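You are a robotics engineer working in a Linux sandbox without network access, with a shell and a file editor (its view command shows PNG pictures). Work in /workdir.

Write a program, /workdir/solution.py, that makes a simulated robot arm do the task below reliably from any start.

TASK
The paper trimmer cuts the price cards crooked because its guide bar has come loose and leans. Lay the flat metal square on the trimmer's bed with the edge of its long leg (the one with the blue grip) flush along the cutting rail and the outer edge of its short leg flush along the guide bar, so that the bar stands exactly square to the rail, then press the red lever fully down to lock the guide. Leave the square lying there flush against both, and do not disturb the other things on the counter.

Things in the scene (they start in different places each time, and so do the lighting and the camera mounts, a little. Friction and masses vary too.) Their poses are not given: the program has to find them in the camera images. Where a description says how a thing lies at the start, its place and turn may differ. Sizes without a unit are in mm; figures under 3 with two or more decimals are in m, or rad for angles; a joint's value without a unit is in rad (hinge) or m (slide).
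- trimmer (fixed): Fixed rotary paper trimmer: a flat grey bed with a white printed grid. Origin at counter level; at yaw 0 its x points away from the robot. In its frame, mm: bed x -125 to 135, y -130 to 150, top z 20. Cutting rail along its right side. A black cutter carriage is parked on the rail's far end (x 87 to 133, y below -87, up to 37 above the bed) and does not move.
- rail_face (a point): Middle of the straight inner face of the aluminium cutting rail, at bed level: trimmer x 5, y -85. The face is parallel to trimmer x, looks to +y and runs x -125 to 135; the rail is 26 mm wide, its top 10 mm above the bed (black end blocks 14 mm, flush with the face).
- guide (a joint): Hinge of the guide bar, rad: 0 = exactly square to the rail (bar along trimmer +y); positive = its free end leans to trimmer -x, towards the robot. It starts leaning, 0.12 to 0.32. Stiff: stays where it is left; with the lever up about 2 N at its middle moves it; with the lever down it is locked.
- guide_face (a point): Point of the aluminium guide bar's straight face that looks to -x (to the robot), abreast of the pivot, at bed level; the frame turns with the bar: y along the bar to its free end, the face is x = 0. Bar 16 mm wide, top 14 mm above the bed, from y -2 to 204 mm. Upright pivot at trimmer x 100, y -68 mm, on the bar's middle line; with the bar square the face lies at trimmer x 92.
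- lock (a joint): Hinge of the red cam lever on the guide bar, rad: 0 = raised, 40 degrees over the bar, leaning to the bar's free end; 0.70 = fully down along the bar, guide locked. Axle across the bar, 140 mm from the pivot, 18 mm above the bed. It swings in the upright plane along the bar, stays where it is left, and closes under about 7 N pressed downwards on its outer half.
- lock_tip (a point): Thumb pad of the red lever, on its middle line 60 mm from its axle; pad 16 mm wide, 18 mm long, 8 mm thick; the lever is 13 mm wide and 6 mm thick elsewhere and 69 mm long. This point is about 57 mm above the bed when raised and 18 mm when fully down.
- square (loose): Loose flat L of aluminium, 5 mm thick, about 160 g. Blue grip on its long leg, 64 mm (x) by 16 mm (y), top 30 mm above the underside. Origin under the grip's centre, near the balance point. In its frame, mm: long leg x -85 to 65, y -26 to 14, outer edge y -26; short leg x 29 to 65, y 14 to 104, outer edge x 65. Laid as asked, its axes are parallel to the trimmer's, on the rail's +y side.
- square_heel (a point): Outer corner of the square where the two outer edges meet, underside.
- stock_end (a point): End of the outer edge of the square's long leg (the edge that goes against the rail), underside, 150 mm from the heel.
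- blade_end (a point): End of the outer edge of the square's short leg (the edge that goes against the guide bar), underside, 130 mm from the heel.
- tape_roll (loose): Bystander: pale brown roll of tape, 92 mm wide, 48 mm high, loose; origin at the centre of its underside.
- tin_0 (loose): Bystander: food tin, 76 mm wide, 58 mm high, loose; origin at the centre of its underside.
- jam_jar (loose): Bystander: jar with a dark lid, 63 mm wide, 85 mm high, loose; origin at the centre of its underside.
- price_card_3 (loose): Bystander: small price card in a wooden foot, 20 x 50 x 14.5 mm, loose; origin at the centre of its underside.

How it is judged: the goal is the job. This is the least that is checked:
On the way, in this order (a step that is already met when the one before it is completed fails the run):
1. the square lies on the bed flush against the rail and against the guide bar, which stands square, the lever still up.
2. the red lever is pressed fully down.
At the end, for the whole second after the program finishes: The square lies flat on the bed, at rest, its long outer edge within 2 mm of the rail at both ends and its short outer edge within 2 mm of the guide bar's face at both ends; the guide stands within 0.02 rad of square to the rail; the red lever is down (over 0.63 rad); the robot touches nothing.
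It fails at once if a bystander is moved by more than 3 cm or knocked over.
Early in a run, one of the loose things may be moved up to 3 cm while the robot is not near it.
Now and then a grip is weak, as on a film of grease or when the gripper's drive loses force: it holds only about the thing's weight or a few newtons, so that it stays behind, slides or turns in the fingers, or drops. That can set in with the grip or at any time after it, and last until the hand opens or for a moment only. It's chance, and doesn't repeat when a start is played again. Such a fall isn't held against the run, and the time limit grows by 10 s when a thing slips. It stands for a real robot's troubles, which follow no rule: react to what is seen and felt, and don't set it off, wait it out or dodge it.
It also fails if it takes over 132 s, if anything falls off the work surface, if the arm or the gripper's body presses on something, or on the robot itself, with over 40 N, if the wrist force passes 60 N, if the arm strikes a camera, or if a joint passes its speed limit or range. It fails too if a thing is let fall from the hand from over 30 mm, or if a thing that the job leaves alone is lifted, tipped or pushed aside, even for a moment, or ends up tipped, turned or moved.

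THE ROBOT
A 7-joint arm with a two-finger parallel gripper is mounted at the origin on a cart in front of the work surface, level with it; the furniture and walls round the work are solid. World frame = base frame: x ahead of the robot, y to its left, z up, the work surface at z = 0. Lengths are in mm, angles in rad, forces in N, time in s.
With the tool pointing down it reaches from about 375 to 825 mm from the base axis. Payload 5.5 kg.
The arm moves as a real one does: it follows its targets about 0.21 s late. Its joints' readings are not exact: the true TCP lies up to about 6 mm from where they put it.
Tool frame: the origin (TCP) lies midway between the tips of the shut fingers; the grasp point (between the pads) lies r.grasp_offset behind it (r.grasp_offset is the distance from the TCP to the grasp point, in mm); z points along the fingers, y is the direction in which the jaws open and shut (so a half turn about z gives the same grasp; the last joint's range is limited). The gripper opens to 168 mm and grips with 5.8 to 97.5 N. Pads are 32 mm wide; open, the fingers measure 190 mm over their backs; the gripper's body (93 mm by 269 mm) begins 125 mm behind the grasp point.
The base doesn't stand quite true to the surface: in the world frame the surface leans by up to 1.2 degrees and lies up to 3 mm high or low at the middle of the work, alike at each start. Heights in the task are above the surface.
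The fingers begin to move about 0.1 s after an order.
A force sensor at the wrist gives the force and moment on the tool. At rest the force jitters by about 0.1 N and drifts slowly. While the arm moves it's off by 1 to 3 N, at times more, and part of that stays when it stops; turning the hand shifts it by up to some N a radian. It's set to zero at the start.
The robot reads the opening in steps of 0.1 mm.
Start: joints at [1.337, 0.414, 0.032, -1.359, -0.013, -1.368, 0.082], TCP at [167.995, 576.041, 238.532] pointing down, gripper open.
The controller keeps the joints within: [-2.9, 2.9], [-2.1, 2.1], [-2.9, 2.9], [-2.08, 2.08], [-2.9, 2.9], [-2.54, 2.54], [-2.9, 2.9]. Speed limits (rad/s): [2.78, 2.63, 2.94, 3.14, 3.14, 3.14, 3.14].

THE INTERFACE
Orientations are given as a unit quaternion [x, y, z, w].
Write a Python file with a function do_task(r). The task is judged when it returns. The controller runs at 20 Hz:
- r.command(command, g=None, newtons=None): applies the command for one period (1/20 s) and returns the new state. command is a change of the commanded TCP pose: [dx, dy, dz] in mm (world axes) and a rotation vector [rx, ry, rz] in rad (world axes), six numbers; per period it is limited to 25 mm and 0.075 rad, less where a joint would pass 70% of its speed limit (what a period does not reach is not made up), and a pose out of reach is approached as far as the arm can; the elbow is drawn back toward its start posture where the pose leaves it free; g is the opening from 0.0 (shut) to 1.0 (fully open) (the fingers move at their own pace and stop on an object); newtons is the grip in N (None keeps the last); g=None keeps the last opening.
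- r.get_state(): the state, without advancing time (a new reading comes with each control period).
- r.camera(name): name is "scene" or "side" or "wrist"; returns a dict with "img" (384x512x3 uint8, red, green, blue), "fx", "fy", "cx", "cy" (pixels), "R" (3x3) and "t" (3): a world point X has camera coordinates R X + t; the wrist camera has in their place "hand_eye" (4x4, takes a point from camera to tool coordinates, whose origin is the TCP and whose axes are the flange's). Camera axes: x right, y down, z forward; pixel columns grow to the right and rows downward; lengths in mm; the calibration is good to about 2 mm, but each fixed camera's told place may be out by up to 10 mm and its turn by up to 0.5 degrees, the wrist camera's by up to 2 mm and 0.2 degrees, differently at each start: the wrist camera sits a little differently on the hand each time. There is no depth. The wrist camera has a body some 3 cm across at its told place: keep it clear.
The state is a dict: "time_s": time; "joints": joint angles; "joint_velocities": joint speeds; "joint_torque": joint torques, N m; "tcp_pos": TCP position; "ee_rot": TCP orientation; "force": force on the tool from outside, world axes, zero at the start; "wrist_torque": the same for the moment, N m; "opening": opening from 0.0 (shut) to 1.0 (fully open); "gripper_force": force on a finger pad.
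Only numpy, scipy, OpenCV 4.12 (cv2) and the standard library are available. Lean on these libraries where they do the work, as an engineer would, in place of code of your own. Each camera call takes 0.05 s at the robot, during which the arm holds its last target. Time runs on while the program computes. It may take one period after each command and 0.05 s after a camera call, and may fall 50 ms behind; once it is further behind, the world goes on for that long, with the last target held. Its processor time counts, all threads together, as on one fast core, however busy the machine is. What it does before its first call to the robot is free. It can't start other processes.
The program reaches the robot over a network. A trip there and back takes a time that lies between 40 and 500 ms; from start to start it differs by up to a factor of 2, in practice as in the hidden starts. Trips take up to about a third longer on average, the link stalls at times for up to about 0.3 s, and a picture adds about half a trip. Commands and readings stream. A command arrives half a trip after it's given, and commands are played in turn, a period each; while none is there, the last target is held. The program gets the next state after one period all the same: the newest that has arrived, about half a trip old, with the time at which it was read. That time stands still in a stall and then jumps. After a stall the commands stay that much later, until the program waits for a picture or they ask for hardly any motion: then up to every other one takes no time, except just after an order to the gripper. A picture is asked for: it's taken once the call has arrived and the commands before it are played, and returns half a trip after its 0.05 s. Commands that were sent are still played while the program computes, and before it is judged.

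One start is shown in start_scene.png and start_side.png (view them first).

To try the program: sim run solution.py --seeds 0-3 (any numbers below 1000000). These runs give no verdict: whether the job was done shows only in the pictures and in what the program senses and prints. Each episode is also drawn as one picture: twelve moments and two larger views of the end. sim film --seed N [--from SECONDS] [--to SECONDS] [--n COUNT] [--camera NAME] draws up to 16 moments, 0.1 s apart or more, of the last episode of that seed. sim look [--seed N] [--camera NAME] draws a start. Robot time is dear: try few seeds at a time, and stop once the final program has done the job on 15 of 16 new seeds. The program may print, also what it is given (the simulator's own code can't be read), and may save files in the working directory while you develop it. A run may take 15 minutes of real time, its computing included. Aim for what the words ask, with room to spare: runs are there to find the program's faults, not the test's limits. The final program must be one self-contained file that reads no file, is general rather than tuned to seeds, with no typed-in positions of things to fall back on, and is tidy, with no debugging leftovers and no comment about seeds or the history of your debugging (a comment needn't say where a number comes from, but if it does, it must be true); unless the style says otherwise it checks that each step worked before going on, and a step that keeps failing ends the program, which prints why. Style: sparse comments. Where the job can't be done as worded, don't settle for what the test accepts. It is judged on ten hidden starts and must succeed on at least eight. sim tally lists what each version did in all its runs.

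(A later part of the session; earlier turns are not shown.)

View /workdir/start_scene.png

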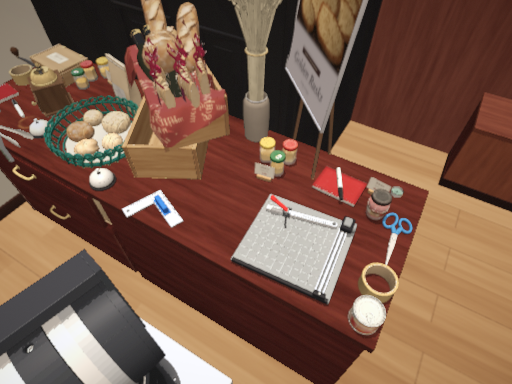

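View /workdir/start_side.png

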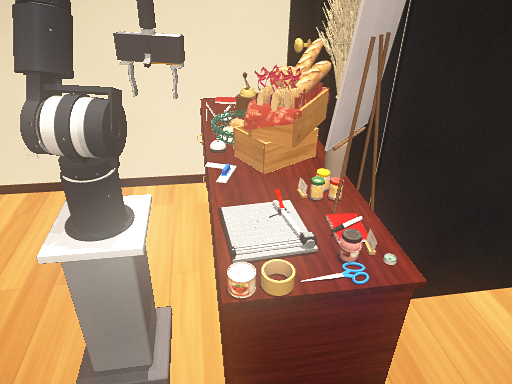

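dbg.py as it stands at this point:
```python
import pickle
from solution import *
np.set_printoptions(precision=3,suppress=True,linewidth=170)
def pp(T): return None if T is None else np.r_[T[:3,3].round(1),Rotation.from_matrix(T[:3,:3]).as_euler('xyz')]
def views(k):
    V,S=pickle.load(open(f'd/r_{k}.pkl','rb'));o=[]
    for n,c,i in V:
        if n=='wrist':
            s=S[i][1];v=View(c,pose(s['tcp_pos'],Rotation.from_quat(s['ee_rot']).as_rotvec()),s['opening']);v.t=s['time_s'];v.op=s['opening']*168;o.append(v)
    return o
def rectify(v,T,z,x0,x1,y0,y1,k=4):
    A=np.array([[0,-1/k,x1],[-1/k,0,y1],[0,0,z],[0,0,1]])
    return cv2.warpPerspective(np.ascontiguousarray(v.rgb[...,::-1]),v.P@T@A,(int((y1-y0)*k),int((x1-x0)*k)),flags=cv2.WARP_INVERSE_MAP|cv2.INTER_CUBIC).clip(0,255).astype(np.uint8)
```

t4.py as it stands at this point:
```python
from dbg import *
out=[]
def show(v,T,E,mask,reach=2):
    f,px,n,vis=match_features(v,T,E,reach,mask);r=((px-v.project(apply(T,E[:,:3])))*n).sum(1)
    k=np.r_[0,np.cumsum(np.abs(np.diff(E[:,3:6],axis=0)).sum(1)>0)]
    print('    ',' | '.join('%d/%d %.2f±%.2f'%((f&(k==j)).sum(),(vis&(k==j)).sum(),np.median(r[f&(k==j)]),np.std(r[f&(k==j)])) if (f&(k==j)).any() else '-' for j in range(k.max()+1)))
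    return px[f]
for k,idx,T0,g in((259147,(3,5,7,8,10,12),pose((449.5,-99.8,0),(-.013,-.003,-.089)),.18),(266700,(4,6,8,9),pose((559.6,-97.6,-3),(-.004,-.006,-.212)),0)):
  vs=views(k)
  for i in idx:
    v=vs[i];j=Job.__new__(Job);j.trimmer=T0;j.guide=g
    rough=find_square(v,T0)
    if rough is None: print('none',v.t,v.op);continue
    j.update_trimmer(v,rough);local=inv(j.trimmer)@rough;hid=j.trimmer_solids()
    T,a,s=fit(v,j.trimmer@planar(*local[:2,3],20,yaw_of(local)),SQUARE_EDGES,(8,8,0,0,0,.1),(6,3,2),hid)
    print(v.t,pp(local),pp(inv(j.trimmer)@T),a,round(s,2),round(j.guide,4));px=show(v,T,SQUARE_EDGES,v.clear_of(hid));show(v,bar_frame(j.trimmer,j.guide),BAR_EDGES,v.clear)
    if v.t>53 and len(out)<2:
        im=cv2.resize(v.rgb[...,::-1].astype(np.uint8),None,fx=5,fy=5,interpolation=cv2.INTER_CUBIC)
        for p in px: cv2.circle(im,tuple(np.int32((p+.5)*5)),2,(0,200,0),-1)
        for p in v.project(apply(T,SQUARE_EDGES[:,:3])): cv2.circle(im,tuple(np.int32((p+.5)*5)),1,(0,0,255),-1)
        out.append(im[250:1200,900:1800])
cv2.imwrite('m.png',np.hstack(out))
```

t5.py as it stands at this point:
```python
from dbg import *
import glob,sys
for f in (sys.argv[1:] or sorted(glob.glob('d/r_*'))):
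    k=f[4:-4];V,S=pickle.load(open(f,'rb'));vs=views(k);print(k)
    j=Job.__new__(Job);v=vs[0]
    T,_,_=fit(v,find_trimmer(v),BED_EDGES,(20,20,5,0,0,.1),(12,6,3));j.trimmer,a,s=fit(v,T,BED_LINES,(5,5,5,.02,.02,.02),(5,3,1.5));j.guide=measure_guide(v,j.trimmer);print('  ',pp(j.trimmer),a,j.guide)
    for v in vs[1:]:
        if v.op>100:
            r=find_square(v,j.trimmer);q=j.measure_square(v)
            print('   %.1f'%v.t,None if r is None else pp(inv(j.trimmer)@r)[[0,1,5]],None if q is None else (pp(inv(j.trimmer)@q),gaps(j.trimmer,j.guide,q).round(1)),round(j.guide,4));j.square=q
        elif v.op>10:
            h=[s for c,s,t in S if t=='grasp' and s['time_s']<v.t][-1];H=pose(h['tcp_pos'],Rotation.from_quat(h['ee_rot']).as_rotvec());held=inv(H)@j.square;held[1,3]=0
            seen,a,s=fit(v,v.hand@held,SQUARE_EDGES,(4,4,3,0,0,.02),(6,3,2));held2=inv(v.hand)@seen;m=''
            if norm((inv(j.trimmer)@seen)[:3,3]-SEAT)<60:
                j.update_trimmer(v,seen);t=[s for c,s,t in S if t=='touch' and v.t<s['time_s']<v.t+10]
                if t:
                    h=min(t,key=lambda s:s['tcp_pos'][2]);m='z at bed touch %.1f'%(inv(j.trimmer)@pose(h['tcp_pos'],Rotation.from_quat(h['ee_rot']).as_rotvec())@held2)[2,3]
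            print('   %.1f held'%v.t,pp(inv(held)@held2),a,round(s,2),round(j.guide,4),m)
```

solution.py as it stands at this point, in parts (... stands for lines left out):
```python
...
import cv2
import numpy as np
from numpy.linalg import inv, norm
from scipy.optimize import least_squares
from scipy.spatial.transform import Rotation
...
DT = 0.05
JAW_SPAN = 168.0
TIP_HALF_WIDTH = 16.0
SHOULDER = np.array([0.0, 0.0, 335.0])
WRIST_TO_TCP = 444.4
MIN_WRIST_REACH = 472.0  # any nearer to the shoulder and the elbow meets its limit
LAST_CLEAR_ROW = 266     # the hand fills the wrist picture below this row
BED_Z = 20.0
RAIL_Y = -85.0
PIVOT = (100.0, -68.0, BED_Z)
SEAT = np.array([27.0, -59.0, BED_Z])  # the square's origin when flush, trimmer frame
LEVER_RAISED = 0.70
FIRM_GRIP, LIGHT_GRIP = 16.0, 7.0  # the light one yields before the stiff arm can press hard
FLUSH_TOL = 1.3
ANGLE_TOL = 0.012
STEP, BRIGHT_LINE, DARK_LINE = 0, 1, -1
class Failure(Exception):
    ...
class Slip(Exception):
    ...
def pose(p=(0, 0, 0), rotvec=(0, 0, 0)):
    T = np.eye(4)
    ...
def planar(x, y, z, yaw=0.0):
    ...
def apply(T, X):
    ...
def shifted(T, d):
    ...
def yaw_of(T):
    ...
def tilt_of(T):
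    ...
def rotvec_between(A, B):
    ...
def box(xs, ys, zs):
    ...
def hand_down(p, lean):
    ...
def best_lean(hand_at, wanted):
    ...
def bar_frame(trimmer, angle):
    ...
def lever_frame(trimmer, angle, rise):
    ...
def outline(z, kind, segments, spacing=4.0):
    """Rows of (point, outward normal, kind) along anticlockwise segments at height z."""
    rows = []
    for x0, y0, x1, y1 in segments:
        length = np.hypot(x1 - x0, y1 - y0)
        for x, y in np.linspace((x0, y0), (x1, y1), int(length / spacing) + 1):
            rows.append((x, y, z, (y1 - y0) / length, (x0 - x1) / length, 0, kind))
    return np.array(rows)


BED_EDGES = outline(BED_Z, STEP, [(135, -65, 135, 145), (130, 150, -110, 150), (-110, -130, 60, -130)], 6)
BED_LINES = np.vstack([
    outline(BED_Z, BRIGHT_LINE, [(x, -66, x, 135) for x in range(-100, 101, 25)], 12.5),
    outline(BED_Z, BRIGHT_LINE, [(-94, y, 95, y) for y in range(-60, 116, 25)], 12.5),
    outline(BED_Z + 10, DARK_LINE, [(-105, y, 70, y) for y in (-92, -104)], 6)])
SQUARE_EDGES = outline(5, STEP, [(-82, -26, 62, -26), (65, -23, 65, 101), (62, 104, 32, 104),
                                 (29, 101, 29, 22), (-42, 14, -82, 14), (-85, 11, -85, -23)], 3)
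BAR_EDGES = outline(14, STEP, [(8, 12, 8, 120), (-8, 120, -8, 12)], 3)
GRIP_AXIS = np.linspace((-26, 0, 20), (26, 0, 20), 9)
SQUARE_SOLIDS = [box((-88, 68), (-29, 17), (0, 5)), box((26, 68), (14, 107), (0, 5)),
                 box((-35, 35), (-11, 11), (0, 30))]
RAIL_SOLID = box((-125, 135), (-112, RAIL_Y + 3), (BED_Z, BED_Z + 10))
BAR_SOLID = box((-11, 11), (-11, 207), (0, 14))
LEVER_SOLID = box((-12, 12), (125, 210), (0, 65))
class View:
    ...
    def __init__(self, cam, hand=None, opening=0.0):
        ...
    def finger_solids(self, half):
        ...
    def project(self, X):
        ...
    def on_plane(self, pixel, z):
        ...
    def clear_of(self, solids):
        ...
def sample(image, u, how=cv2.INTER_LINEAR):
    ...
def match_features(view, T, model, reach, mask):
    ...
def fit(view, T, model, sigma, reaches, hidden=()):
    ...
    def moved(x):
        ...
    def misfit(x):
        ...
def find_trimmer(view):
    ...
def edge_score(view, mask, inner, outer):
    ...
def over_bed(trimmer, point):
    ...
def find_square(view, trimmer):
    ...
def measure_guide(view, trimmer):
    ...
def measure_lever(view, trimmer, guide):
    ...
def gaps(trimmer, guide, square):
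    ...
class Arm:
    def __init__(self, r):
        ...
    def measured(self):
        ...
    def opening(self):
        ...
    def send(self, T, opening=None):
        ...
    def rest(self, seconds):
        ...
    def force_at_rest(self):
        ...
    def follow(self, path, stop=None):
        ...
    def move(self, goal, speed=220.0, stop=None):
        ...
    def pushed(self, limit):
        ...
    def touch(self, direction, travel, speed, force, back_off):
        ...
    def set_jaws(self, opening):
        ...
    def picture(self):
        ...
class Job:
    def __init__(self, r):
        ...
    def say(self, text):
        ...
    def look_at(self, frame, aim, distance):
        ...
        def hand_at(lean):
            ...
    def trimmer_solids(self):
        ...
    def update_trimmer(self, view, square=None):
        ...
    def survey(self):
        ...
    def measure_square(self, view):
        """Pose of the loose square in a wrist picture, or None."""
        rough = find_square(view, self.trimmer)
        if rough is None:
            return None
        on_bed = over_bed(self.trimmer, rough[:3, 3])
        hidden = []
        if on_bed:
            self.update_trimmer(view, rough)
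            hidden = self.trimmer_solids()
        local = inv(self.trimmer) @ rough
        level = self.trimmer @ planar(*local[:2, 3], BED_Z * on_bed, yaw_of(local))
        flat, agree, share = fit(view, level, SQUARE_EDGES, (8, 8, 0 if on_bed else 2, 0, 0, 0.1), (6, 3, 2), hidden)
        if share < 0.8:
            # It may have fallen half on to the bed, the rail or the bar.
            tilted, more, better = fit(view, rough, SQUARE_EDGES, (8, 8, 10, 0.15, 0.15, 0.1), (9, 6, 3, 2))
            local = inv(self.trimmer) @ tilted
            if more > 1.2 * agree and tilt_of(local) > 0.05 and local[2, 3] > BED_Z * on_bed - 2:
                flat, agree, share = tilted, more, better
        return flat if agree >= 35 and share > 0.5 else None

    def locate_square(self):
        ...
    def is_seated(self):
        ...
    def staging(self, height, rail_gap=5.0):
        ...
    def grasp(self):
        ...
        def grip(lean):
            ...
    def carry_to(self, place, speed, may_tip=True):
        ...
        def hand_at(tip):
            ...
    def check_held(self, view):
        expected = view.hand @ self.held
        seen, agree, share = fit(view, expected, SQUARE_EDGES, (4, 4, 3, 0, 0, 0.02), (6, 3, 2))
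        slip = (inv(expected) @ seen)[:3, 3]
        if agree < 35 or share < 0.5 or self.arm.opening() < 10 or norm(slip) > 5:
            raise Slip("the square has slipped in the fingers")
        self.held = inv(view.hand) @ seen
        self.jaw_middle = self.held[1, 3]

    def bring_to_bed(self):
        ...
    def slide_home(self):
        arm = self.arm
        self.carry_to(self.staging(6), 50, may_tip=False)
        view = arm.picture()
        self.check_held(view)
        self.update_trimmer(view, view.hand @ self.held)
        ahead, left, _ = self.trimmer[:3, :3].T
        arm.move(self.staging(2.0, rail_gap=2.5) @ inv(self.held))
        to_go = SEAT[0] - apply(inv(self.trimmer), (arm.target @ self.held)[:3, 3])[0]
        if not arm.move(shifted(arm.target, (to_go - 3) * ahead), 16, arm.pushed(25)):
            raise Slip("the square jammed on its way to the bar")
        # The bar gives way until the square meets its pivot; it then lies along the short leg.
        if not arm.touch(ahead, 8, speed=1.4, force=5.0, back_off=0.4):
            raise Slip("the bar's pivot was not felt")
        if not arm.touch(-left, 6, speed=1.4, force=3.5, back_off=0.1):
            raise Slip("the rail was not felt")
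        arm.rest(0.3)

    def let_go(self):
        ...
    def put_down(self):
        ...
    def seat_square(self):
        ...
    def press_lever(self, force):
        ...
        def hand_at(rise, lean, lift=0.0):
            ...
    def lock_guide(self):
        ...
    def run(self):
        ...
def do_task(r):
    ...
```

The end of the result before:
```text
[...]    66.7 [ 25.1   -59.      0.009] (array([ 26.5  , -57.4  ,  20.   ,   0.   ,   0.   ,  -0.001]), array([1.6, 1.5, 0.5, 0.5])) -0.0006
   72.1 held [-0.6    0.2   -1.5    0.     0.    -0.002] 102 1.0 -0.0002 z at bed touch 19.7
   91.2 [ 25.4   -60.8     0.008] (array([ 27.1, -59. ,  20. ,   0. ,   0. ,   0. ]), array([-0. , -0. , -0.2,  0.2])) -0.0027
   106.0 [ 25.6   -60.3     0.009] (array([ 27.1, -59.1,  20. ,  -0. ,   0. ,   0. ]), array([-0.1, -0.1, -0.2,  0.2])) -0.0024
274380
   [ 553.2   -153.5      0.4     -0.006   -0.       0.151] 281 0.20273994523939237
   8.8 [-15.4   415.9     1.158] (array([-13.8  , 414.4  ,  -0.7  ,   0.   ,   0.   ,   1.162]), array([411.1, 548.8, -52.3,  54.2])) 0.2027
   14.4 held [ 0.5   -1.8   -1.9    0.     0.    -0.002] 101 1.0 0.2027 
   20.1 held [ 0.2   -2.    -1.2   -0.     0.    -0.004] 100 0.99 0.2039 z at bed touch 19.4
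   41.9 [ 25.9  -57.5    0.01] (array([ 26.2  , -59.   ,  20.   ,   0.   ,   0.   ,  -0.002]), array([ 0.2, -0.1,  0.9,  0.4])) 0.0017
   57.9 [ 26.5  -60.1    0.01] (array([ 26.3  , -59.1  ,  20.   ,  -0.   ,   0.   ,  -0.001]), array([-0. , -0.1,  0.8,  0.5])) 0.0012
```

```bash
cd /workdir; cat > t4.py <<'E'
from dbg import *
out=[]
for k,i,T0 in((268129,2,None),(259147,6,None),(266700,7,None),(259147,4,None)):
    v=views(k)[i];print(v.t,v.op)
    lean={268129:.152,259147:.001,266700:.262}[k];held=inv(hand_down((-7 if k==268129 else -11.5,0,{268129:16.8,259147:13,266700:18}[k]),lean))
    T,a,s=fit(v,v.hand@held,SQUARE_EDGES,(4,4,3,0,0,.02),(6,3,2) );print(pp(inv(held)@inv(v.hand)@T),a,s)
    im=rectify(v,T,5,-30,85,-45,120,5.5)
    f,px,n,vis=match_features(v,T,SQUARE_EDGES,2,v.clear)
    for p in SQUARE_EDGES: cv2.circle(im,(int((120-p[1])*5.5),int((85-p[0])*5.5)),1,(0,0,255),-1)
    if k==268129:
        g=rectify(v,T,5,-30,85,-45,120,10)[...,1].astype(float)
        m=g[300:480,200:400]<(g[300:480,200:400].min()+g[300:480,200:400].max())/2;yy,xx=np.nonzero(m);print('hole',85-(300+yy.mean())/10,120-(200+xx.mean())/10,np.sqrt(m.sum()/np.pi)/10)
        g=rectify(v,T,7,-30,85,-45,120,10)[...,1].astype(float)**2.2
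        d=np.diff(g[430:530,1150:1250].mean(1));print('front',85-(430.5+d.argmin())/10);d=np.diff(g[500:520,1050:1380].mean(0));print('sides',120-(1050.5+d.argmin())/10,120-(1050.5+d.argmax())/10)
    out.append(im)
cv2.imwrite('m.png',np.vstack([np.hstack(out[:2]),np.hstack(out[2:])]))
E
python3 t4.py
```

View /workdir/m.png

```text
12.3333 15.90229007633588
[-0.   0.4 -1.  -0.   0.   0. ] 100 1.0
hole 46.92994916267943 92.15717703349283 4.613953314455178
front 38.25
sides 12.549999999999997 -11.949999999999989
48.0417 15.90229007633588
[ 0.5   -0.2   -6.     0.     0.    -0.002] 99 0.9611650485436893
68.475 15.90229007633588
[ 3.9   -0.4   -0.8   -0.     0.     0.001] 61 0.5922330097087378
30.5583 15.90229007633588
[-0.9    0.3   -2.7    0.     0.    -0.003] 97 0.9509803921568627
```

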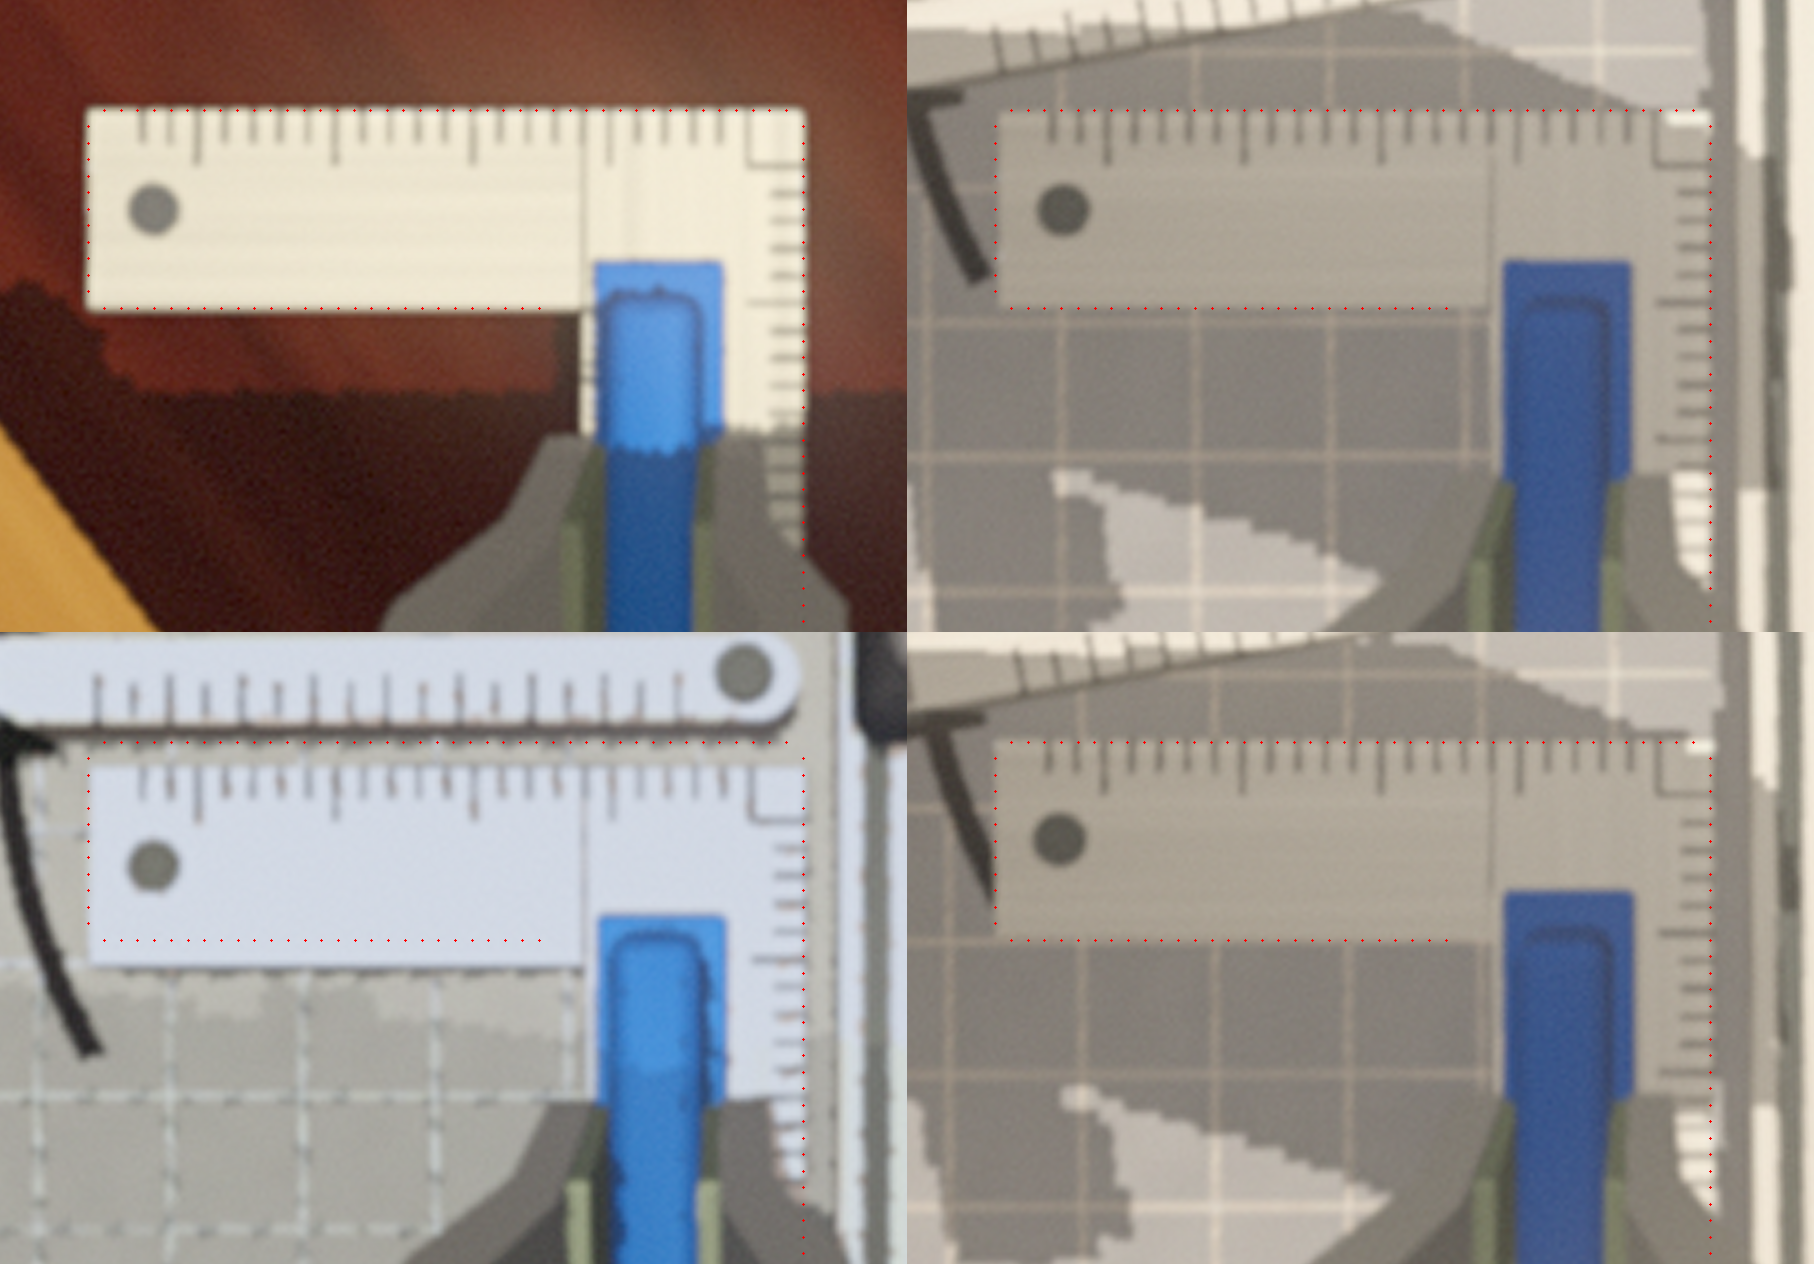

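```bash
cd /workdir; python3 - <<'E'
s=open('solution.py').read()
def rep(a,b):
    global s
    assert s.count(a)==1,(a,s.count(a)); s=s.replace(a,b)
rep("BAR_EDGES = ","""SQUARE_MARKS = np.vstack([
    outline(7, STEP, [(38, 9, 38, -9), (34, -12, -34, -12), (-38, -9, -38, 9)], 3),  # foot of the grip
    [(47 + 4.6 * np.cos(a), 92 + 4.6 * np.sin(a), 5, -np.cos(a), -np.sin(a), 0, STEP)  # hanging hole
     for a in np.arange(16) * np.pi / 8]])
SQUARE_MODEL = np.vstack([SQUARE_EDGES, SQUARE_MARKS])
BAR_EDGES = """)
rep("fit(view, level, SQUARE_EDGES,","fit(view, level, SQUARE_MODEL,")
rep("fit(view, rough, SQUARE_EDGES,","fit(view, rough, SQUARE_MODEL,")
rep("fit(view, expected, SQUARE_EDGES, (4, 4, 3, 0, 0, 0.02), (6, 3, 2))","fit(view, expected, SQUARE_MODEL, (3, 2, 2, 0, 0, 0.01), (4, 3, 2),\n                                 self.trimmer_solids())")
rep("(-7 - 120","(-9 - 120")
rep("ahead, left, _ =","ahead, left, up =")
rep("        to_go =","        if not arm.touch(-up, 9, speed=1.6, force=2.5, back_off=0.8):\n            raise Slip(\"the bed was not felt\")\n        arm.rest(0.4)\n        to_go =")
rep("self.staging(2.0, rail_gap=2.5)","self.staging(1.5, rail_gap=3.0)")
open('solution.py','w').write(s)
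t=open('t5.py').read().replace("SQUARE_EDGES,(4,4,3,0,0,.02),(6,3,2))","SQUARE_MODEL,(3,2,2,0,0,.01),(4,3,2),j.trimmer_solids())");open('t5.py','w').write(t)
E
python3 t5.py | sed 's/array//g; s/  */ /g'
```

```text
259147
 [ 450.6 -103. 0.5 -0.013 -0.004 -0.09 ] 287 0.18520517728079372
 8.2 [ 53.9 317.4 0.658] (([ 53.7 , 319.1 , -0.6 , 0. , 0. , 0.684]), ([ 330.2, 425.1, -103.3, -41.1])) 0.1852
 14.5 held [-1.4 -0.2 -0.9 -0. 0. -0.001] 133 0.99 0.1852 
 24.8 [ 1.9 -51.5 0.007] (([ 0.1 , -49.4 , 20. , 0. , 0. , 0.003]), ([ 9.4, 9.9, 27.5, 4. ])) 0.185
 30.6 held [-0.9 -0. -2.2 0. 0. -0.003] 108 0.8 0.1828 z at bed touch 18.7
 42.2 [ 0.7 -57.7 0.009] (([ -0.9 , -58.4 , 20. , 0. , 0. , -0.001]), ([ 0.7, 0.6, 30.3, 6.4])) 0.1843
 48.0 held [ 0.3 0.1 -2.3 0. 0. -0.005] 105 0.77 0.1827 
 53.5 [ -0.6 -56.1 0.009] (([ -2.1 , -53.9 , 20. , -0. , 0. , -0.001]), ([ 5.1, 5. , 30.7, 6.8])) 0.1845
 63.4 [ -3. -52.6 0.008] (([ -2. , -53.9 , 20. , -0. , 0. , -0.009]), ([ 5.9, 4.5, 30.9, 6. ])) 0.1839
 69.6 held [-0.2 0.2 -3.1 -0. 0. -0.003] 107 0.96 0.1825 
 76.5 [ -3.8 -56.2 -0.041] (([ -2.4 , -54.4 , 20. , 0. , 0. , -0.016]), ([ 6. , 3.6, 31.7, 5.9])) 0.184
 82.1 held [-0.2 0.1 -2.3 -0. 0. -0.003] 129 0.94 0.1827 z at bed touch 18.8
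 94.5 [ 0.1 -59. 0.009] (([ -1.4, -56.4, 20. , 0. , 0. , 0. ]), ([ 2.5, 2.6, 30.4, 6.7])) 0.1839
266700
 [560.2 -99.9 -1.4 -0.004 -0.006 -0.213] 171 0.2421223486027201
 8.3 [-156.8 344.4 1.458] (([-156.8 , 347. , -1.8 , 0. , 0. , 1.494]), ([345.2, 494.8, 96.7, 220.1])) 0.2421
 18.2 [-158.5 346.7 1.508] (([-156.6 , 346.8 , -2.8 , 0. , 0. , 1.496]), ([345.1, 494.7, 96.7, 220.2])) 0.2421
 24.1 held [-0.2 -0.7 -0.6 -0. 0. 0.001] 136 1.0 0.2421 
 33.8 [ -8.7 -49.5 0.009] (([ -9.3 , -47.8 , 20. , -0. , 0. , 0.001]), ([11.1, 11.2, 36.4, 5.1])) 0.2437
 39.2 held [-0.4 -0.4 -2.5 0. 0. 0.005] 134 0.99 0.2466 z at bed touch 19.7
 63.0 [ 24.2 -60.6 -0.044] (([ 27. , -58.7 , 20. , 0. , 0. , -0.001]), ([ 0.3, 0.2, 0.1, -0.9])) 0.0073
 68.5 held [-1. -0.5 -2.5 -0. 0. -0. ] 130 0.96 0.0067 z at bed touch 19.5
 88.3 [ 24.1 -60.4 -0.044] (([ 27.1 , -58.7 , 20. , 0. , 0. , -0.001]), ([ 0.5, 0.3, -0. , -0.5])) 0.0024
 102.8 [ 24.7 -60.2 0.008] (([ 27.1 , -58.9 , 20. , 0. , 0. , -0.001]), ([ 0.1, 0. , -0.1, -0. ])) -0.0017
268129
 [542.3 -46.4 -0.3 -0.007 0.002 0.219] 302 0.1843913149709536
 7.1 [ -6.7 230.8 0.658] (([ -5.4 , 233.6 , -1.4 , 0. , 0. , 0.69]), ([244.4, 339.9, -29.1, 33.8])) 0.1844
 12.3 held [-0.4 0.4 -1. -0. 0. 0.001] 133 1.0 0.1844 
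 16.5 held [-0.4 0.3 -0.9 0. 0. 0. ] 131 1.0 0.1841 z at bed touch 19.7
 34.4 [ 26.7 -58.1 0.008] (([ 27.2 , -58.8 , 20. , 0. , 0. , -0.001]), ([ 0.3, 0.1, -0.2, -0.2])) -0.0011
 46.2 [ 26.5 -57.7 0.01] (([ 27.2, -58.6, 20. , -0. , 0. , 0. ]), ([ 0.3, 0.4, -0.3, 0.4])) -0.0052
268321
 [ 555.6 -151.9 -1. -0.006 0.001 -0.241] 276 0.1392727833585661
 7.9 [-145.3 281.1 0.708] (([-145.6 , 278.7 , -1.9 , 0. , 0. , 0.678]), ([290.1, 384.2, 117.9, 184.7])) 0.1393
 13.1 held [ 0.7 -0.5 -1. -0. 0. -0. ] 133 1.0 0.1393 
 17.7 held [ 0.6 -0.3 -1.2 -0. 0. -0.001] 131 0.98 0.137 z at bed touch 19.6
 37.7 [ 27.4 -57.7 0.007] (([ 27.2 , -59. , 20. , 0. , 0. , 0.001]), ([-0. , 0.1, -0.2, 0.1])) -0.0014
 51.9 [ 24.7 -57.1 0.01] (([ 27. , -58.9 , 20. , 0. , 0. , 0.001]), ([ 0. , 0.1, -0. , 0.1])) -0.0003
274114
 [442.1 13.6 -1.1 -0.006 -0.006 -0.23 ] 283 0.18369497769575538
 6.9 [-35.6 305.5 1.208] (([-35.7 , 306.3 , -1.8 , 0. , 0. , 1.197]), ([302.7, 442.3, 0.6, 110.9])) 0.1837
 17.8 [-38.8 307.6 1.208] (([-37.7 , 306.6 , -1.1 , 0. , 0. , 1.197]), ([302.9, 442.6, 2.6, 112.9])) 0.1837
 23.7 held [-1.5 0. -1.1 0. 0. -0.005] 134 0.99 0.1837 
 33.8 [ -0. -46.5 0.004] (([ 0.6 , -47.7 , 20. , -0. , 0. , -0.002]), ([11.5, 11.2, 26.9, 3. ])) 0.1832
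 42.6 [ -0.2 -44.5 0.009] (([ 0.3 , -45.7 , 20. , 0. , 0. , -0.004]), ([13.7, 13.1, 26.9, 2.7])) 0.1831
 48.0 held [-1. 0.3 -1. -0. 0. 0.002] 110 0.8 0.1821 z at bed touch 22.0
 66.7 [ 25.1 -59. 0.009] (([ 26.6, -57.2, 20. , 0. , 0. , -0. ]), ([1.8, 1.7, 0.4, 0.5])) -0.0006
 72.1 held [-0.7 0.3 -1.3 0. 0. -0.002] 134 0.99 -0.0002 z at bed touch 19.8
 91.2 [ 25.4 -60.8 0.008] (([ 27.1, -58.8, 20. , 0. , 0. , 0. ]), ([ 0.2, 0.2, -0.2, 0.2])) -0.0026
 106.0 [ 25.6 -60.3 0.009] (([ 27.1 , -58.9 , 20. , 0. , 0. , 0.001]), ([ 0. , 0.1, -0.2, 0.2])) -0.0023
274380
 [ 553.2 -153.5 0.4 -0.006 -0. 0.151] 281 0.20273994523939237
 8.8 [-15.4 415.9 1.158] (([-13.7 , 414.5 , -0.9 , 0. , 0. , 1.164]), ([411.2, 548.9, -52.3, 54.2])) 0.2027
 14.4 held [ 0.4 -1.8 -1.4 0. 0. -0.003] 126 0.94 0.2027 
 20.1 held [ 0. -1.9 -1.3 -0. 0. -0.006] 133 0.99 0.2039 z at bed touch 19.1
 41.9 [ 25.9 -57.5 0.01] (([ 26.2 , -58.7 , 20. , 0. , 0. , -0.001]), ([0.4, 0.2, 0.9, 0.5])) 0.0017
 57.9 [ 26.5 -60.1 0.01] (([ 26.2, -58.8, 20. , -0. , 0. , -0. ]), ([0.3, 0.2, 0.9, 0.7])) 0.0012
```

```bash
cd /workdir; mkdir -p old; mv d/r_* old/; cat solution.py rec.txt > dev.py; sim run dev.py --seeds 77 | sed 's/  */ /g'; sim run dev.py --seeds 100-102 | sed 's/  */ /g'
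```

```text
seed 77: ran (140.34 s, 1.04 s of it while the program computed)
 peaks (forces smoothed over 0.04 s; joint_speed as a share of its limit): {'wrist_N': 35.39, 'joint_speed': 0.2}
 printed:
 5.2 s trimmer found, guide at 0.185 rad
 0.0-5.4 survey [ 450.9 -103. 0.9 -0.013 -0.004 -0.09 ]
 5.4-8.3 locate_square [532.7 209.7 -4.1 -0.013 0.006 0.594] [ 53.5 318.8 -0.9 0. 0. 0.684]
 8.3-12.4 grasp [-11.7 -0. 15.6 -3.142 -0.231 0. ] 16.0 -1.93
 14.7-14.7 check_held [-10.2 0.3 16.4 -3.142 -0.231 -0.001]
 17.7 s laying the square on the bed to grip it more upright
 24.9-24.9 update_trimmer True [ 449.4 -100.6 -0.1 -0.014 -0.004 -0.09 ] 0.1845
 22.4-24.9 locate_square [ 442.5 -149.4 20.6 -0.014 -0.004 -0.091] [ -2.4 -49.4 20. -0. 0. -0.001]
 24.9-28.9 grasp [-11.7 0.2 11.7 3.142 -0.002 -0. ] 16.0 -1.93
 30.6-30.6 check_held [-13.5 -0.2 12.3 3.142 -0.002 0.002]
 30.6-30.6 update_trimmer True [ 449.5 -100.7 -0.9 -0.013 -0.003 -0.088] 0.184
 30.8-38.9 touch False
 38.9 s the bed was not felt; trying again
 44.2-44.2 update_trimmer True [449.5 -99.8 0. -0.013 -0.003 -0.089] 0.184
 41.8-44.2 locate_square [ 442. -155.4 20.8 -0.013 -0.003 -0.09 ] [ -2.4 -56.3 20. 0. 0. -0.002]
 44.2-48.1 grasp [-11.9 -0.2 11.9 3.142 -0.001 0. ] 16.0 -1.93
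 49.9-49.9 check_held [-11. 0. 14.3 3.142 -0.001 0.002]
 49.9-49.9 update_trimmer True [ 448.1 -100.1 -1.3 -0.013 -0.003 -0.089] 0.1838
 50.2-54.3 touch True
 55.8 s the square jammed on its way to the bar; trying again
 61.1-61.1 update_trimmer True [449. -99.9 -0.3 -0.013 -0.003 -0.089] 0.1166
 58.9-61.2 locate_square [ 440.8 -154.6 20.4 -0.013 -0.003 -0.089] [ -3.2 -55.5 20. 0. 0. -0. ]
 61.2-65.1 grasp [-11.7 0.1 11.8 3.142 -0.002 -0. ] 16.0 -1.94
 66.8-66.8 check_held [-8.1 -0.2 13.9 3.142 -0.002 0.003]
 66.8-66.9 update_trimmer True [449.3 -99.7 -0.7 -0.013 -0.003 -0.087] 0.1161
 67.2-75.1 touch False
 75.1 s the bed was not felt; trying again
 80.4-80.4 update_trimmer True [448.9 -99.7 -0.3 -0.013 -0.003 -0.089] 0.1173
 78.0-80.4 locate_square [ 447.4 -154.9 20.4 -0.013 -0.003 -0.088] [ 3.5 -55.3 20. -0. 0. 0.002]
 80.4-84.5 grasp [-11.7 -0.1 12.1 3.141 -0.022 0. ] 16.0 -1.95
 86.2-86.2 check_held [-12. 0.1 14.2 3.141 -0.022 -0. ]
 86.2-86.2 update_trimmer True [ 448.8 -100.2 -1.1 -0.013 -0.003 -0.088] 0.1169
 86.4-90.8 touch True
 92.2 s the square jammed on its way to the bar; trying again
 97.5-97.5 update_trimmer True [449.5 -99.8 -0.3 -0.013 -0.003 -0.089] 0.0608
 95.2-97.5 locate_square [ 448.7 -155.3 20.5 -0.013 -0.003 -0.091] [ 4.2 -55.7 20. 0. 0. -0.002]
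 97.5-101.8 grasp [-11.9 0.1 12.2 3.142 -0.021 0. ] 16.0 -1.95
 103.5-103.5 check_held [-11.6 -0. 14.3 3.142 -0.021 0.003]
 103.5-103.5 update_trimmer True [449.7 -99.5 -0.4 -0.013 -0.003 -0.087] 0.0611
 103.8-108.6 touch True
 109.8-114.2 touch True
 114.2-119.2 touch True
 101.8-119.4 slide_home [ 26.4 -59.2 19.8 0.002 0.001 -0.003] [-7.789 6.649 -1.121]
 123.2-123.2 update_trimmer True [448.9 -99.7 -0.6 -0.013 -0.002 -0.089] -0.0008
 121.1-123.2 locate_square [ 470.7 -160.5 20.2 -0.013 -0.003 -0.09 ] [ 27.1 -58.9 20. -0. 0. -0.001]
 123.2 s gaps to the rail [0.2 0. ], to the bar [-0.1 -0.2] mm, guide -0.001 rad
 138.4-138.4 update_trimmer True [ 448.8 -100.4 -0.8 -0.013 -0.003 -0.089] -0.0036
 138.4 s lever -0.05 rad above the bar
 138.4 s gaps to the rail [0.1 0. ], to the bar [0. 0.5] mm, guide -0.004 rad
 138.4 s done
 rec 259147 min j4 -1.9877893810256289
seed 77 drawn, picture: /workdir/pics/film_11_77.png
1 run
seed 100: ran (61.18 s, 0.45 s of it while the program computed)
 peaks (forces smoothed over 0.04 s; joint_speed as a share of its limit): {'wrist_N': 26.88, 'joint_speed': 0.25}
 printed:
 4.7 s trimmer found, guide at 0.316 rad
 0.0-4.9 survey [554.6 -89.9 0.2 -0.009 -0.005 -0.236]
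 4.9-14.5 locate_square [456.4 269.7 -3.9 -0.009 0.006 0.871] [-179.5 326.8 -0.2 0. 0. 1.107]
 14.5-18.6 grasp [-12.2 0. 13.8 3.141 -0.142 -0. ] 16.0 -1.99
 20.7-20.7 check_held [-10.3 0.7 15. 3.141 -0.142 0. ]
 25.8-25.8 check_held [-8.6 0.7 17.8 3.141 -0.142 -0. ]
 25.8-25.8 update_trimmer True [553.4 -88.7 -2.8 -0.009 -0.005 -0.234] 0.317
 26.0-29.9 touch True
 33.2-36.3 touch True
 36.3-40.5 touch True
 23.9-40.8 slide_home [ 24.4 -58.1 20.6 0.001 -0.001 0. ] [-1.431 8.749 -0.357]
 44.3-44.3 update_trimmer True [553.5 -86.9 -1.6 -0.009 -0.005 -0.234] -0.0008
 42.3-44.3 locate_square [ 566.1 -150.4 19.1 -0.009 -0.005 -0.232] [ 27.1 -59. 20. 0. 0. 0.002]
 44.3 s gaps to the rail [-0.2 0.2], to the bar [-0.1 0.3] mm, guide -0.001 rad
 59.4-59.4 update_trimmer True [553.5 -87.2 -2.1 -0.009 -0.005 -0.232] -0.0026
 59.4 s lever -0.03 rad above the bar
 59.4 s gaps to the rail [-0.2 0. ], to the bar [0. 0.5] mm, guide -0.003 rad
 59.4 s done
 rec 272472 min j4 -2.0406169051913063
seed 101: ran (57.13 s, 0.33 s of it while the program computed)
 peaks (forces smoothed over 0.04 s; joint_speed as a share of its limit): {'wrist_N': 22.48, 'joint_speed': 0.27}
 printed:
 5.1 s trimmer found, guide at 0.180 rad
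 0.0-5.2 survey [ 557.5 -119.1 0.2 -0.008 -0.002 0.041]
 5.2-8.3 locate_square [457.7 210.2 -3.3 -0.006 0.006 1.018] [-86.2 333.1 -0.5 0. 0. 0.976]
 8.3-12.3 grasp [-11.7 0. 13.5 3.142 -0.102 -0.001] 16.0 -1.99
 14.6-14.6 check_held [-12.7 1.2 14.3 3.142 -0.102 -0.004]
 19.5-19.5 check_held [-12.4 1. 14.6 3.142 -0.102 -0. ]
 19.5-19.5 update_trimmer True [ 557.2 -117.4 -0.8 -0.008 -0.002 0.043] 0.18
 19.7-24.3 touch True
 26.4-31.2 touch True
 31.2-35.6 touch True
 17.5-35.9 slide_home [ 26.5 -58.6 19.7 0.001 -0.001 0. ] [1.852 7.994 0.391]
 39.8-39.8 update_trimmer True [ 557.7 -116.8 -1. -0.008 -0.002 0.042] 0.0026
 37.5-39.8 locate_square [ 586.8 -174.3 19.6 -0.008 -0.002 0.043] [ 26.7 -58.9 20. 0. 0. 0. ]
 39.8 s gaps to the rail [0.1 0.1], to the bar [0.3 0. ] mm, guide 0.003 rad
 55.3-55.3 update_trimmer True [ 557.8 -118.5 -1.1 -0.009 -0.002 0.041] 0.005
 55.3 s lever -0.03 rad above the bar
 55.3 s gaps to the rail [-0.1 0.2], to the bar [ 0.3 -0.1] mm, guide 0.005 rad
 55.3 s done
 rec 270350 min j4 -1.9980747594891506
seed 102: ran (66.31 s, 0.51 s of it while the program computed)
 peaks (forces smoothed over 0.04 s; joint_speed as a share of its limit): {'wrist_N': 23.45, 'joint_speed': 0.27}
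 printed:
 4.7 s trimmer found, guide at 0.258 rad
 0.0-4.9 survey [530.9 -91.2 -0.9 -0.01 -0.004 -0.106]
 4.9-8.7 locate_square [443.7 284.7 -6.5 -0.005 0.009 1.388] [-126.4 364.6 -1.6 0. 0. 1.493]
 8.7-12.6 grasp [-11.5 0. 15.3 3.141 -0.222 0. ] 16.0 -1.98
 14.9-14.9 check_held [-12.8 0.7 15.8 3.141 -0.222 -0.001]
 18.3 s laying the square on the bed to grip it more upright
 24.9-24.9 update_trimmer True [528.8 -90.4 -2. -0.01 -0.004 -0.105] 0.2588
 22.6-24.9 locate_square [ 512. -136.6 18.4 -0.01 -0.004 -0.103] [-11.7 -47.8 20. -0. 0. 0.003]
 24.9-28.9 grasp [-11.5 0.7 14.2 3.141 -0.142 0. ] 16.0 -1.92
 30.6-30.6 check_held [-11.2 0.6 16.8 3.141 -0.142 -0.001]
 30.6-30.7 update_trimmer True [529. -90.5 -3.1 -0.01 -0.004 -0.104] 0.2582
 30.9-35.4 touch True
 38.0-42.4 touch True
 42.4-46.5 touch True
 28.9-46.8 slide_home [ 25.9 -58. 19.7 0.001 -0.001 0. ] [ 0.511 7.147 -0.539]
 50.6-50.6 update_trimmer True [527.8 -89.9 -3.1 -0.01 -0.004 -0.106] 0.0024
 48.4-50.6 locate_square [ 548.2 -151.3 17.6 -0.01 -0.004 -0.104] [ 26.8 -59.1 20. -0. 0. 0.002]
 50.6 s gaps to the rail [-0.3 -0. ], to the bar [0.2 0.1] mm, guide 0.002 rad
 64.5-64.5 update_trimmer True [528.6 -91.1 -2.9 -0.01 -0.004 -0.106] 0.0006
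 64.5 s lever -0.03 rad above the bar
 64.5 s gaps to the rail [-0.4 0. ], to the bar [0.2 0.4] mm, guide 0.001 rad
 64.5 s done
 rec 254502 min j4 -2.0002363845372804
seed 100 drawn, picture: /workdir/pics/film_14_100.png
seed 101 drawn, picture: /workdir/pics/film_14_101.png
seed 102 drawn, picture: /workdir/pics/film_14_102.png
3 run
```

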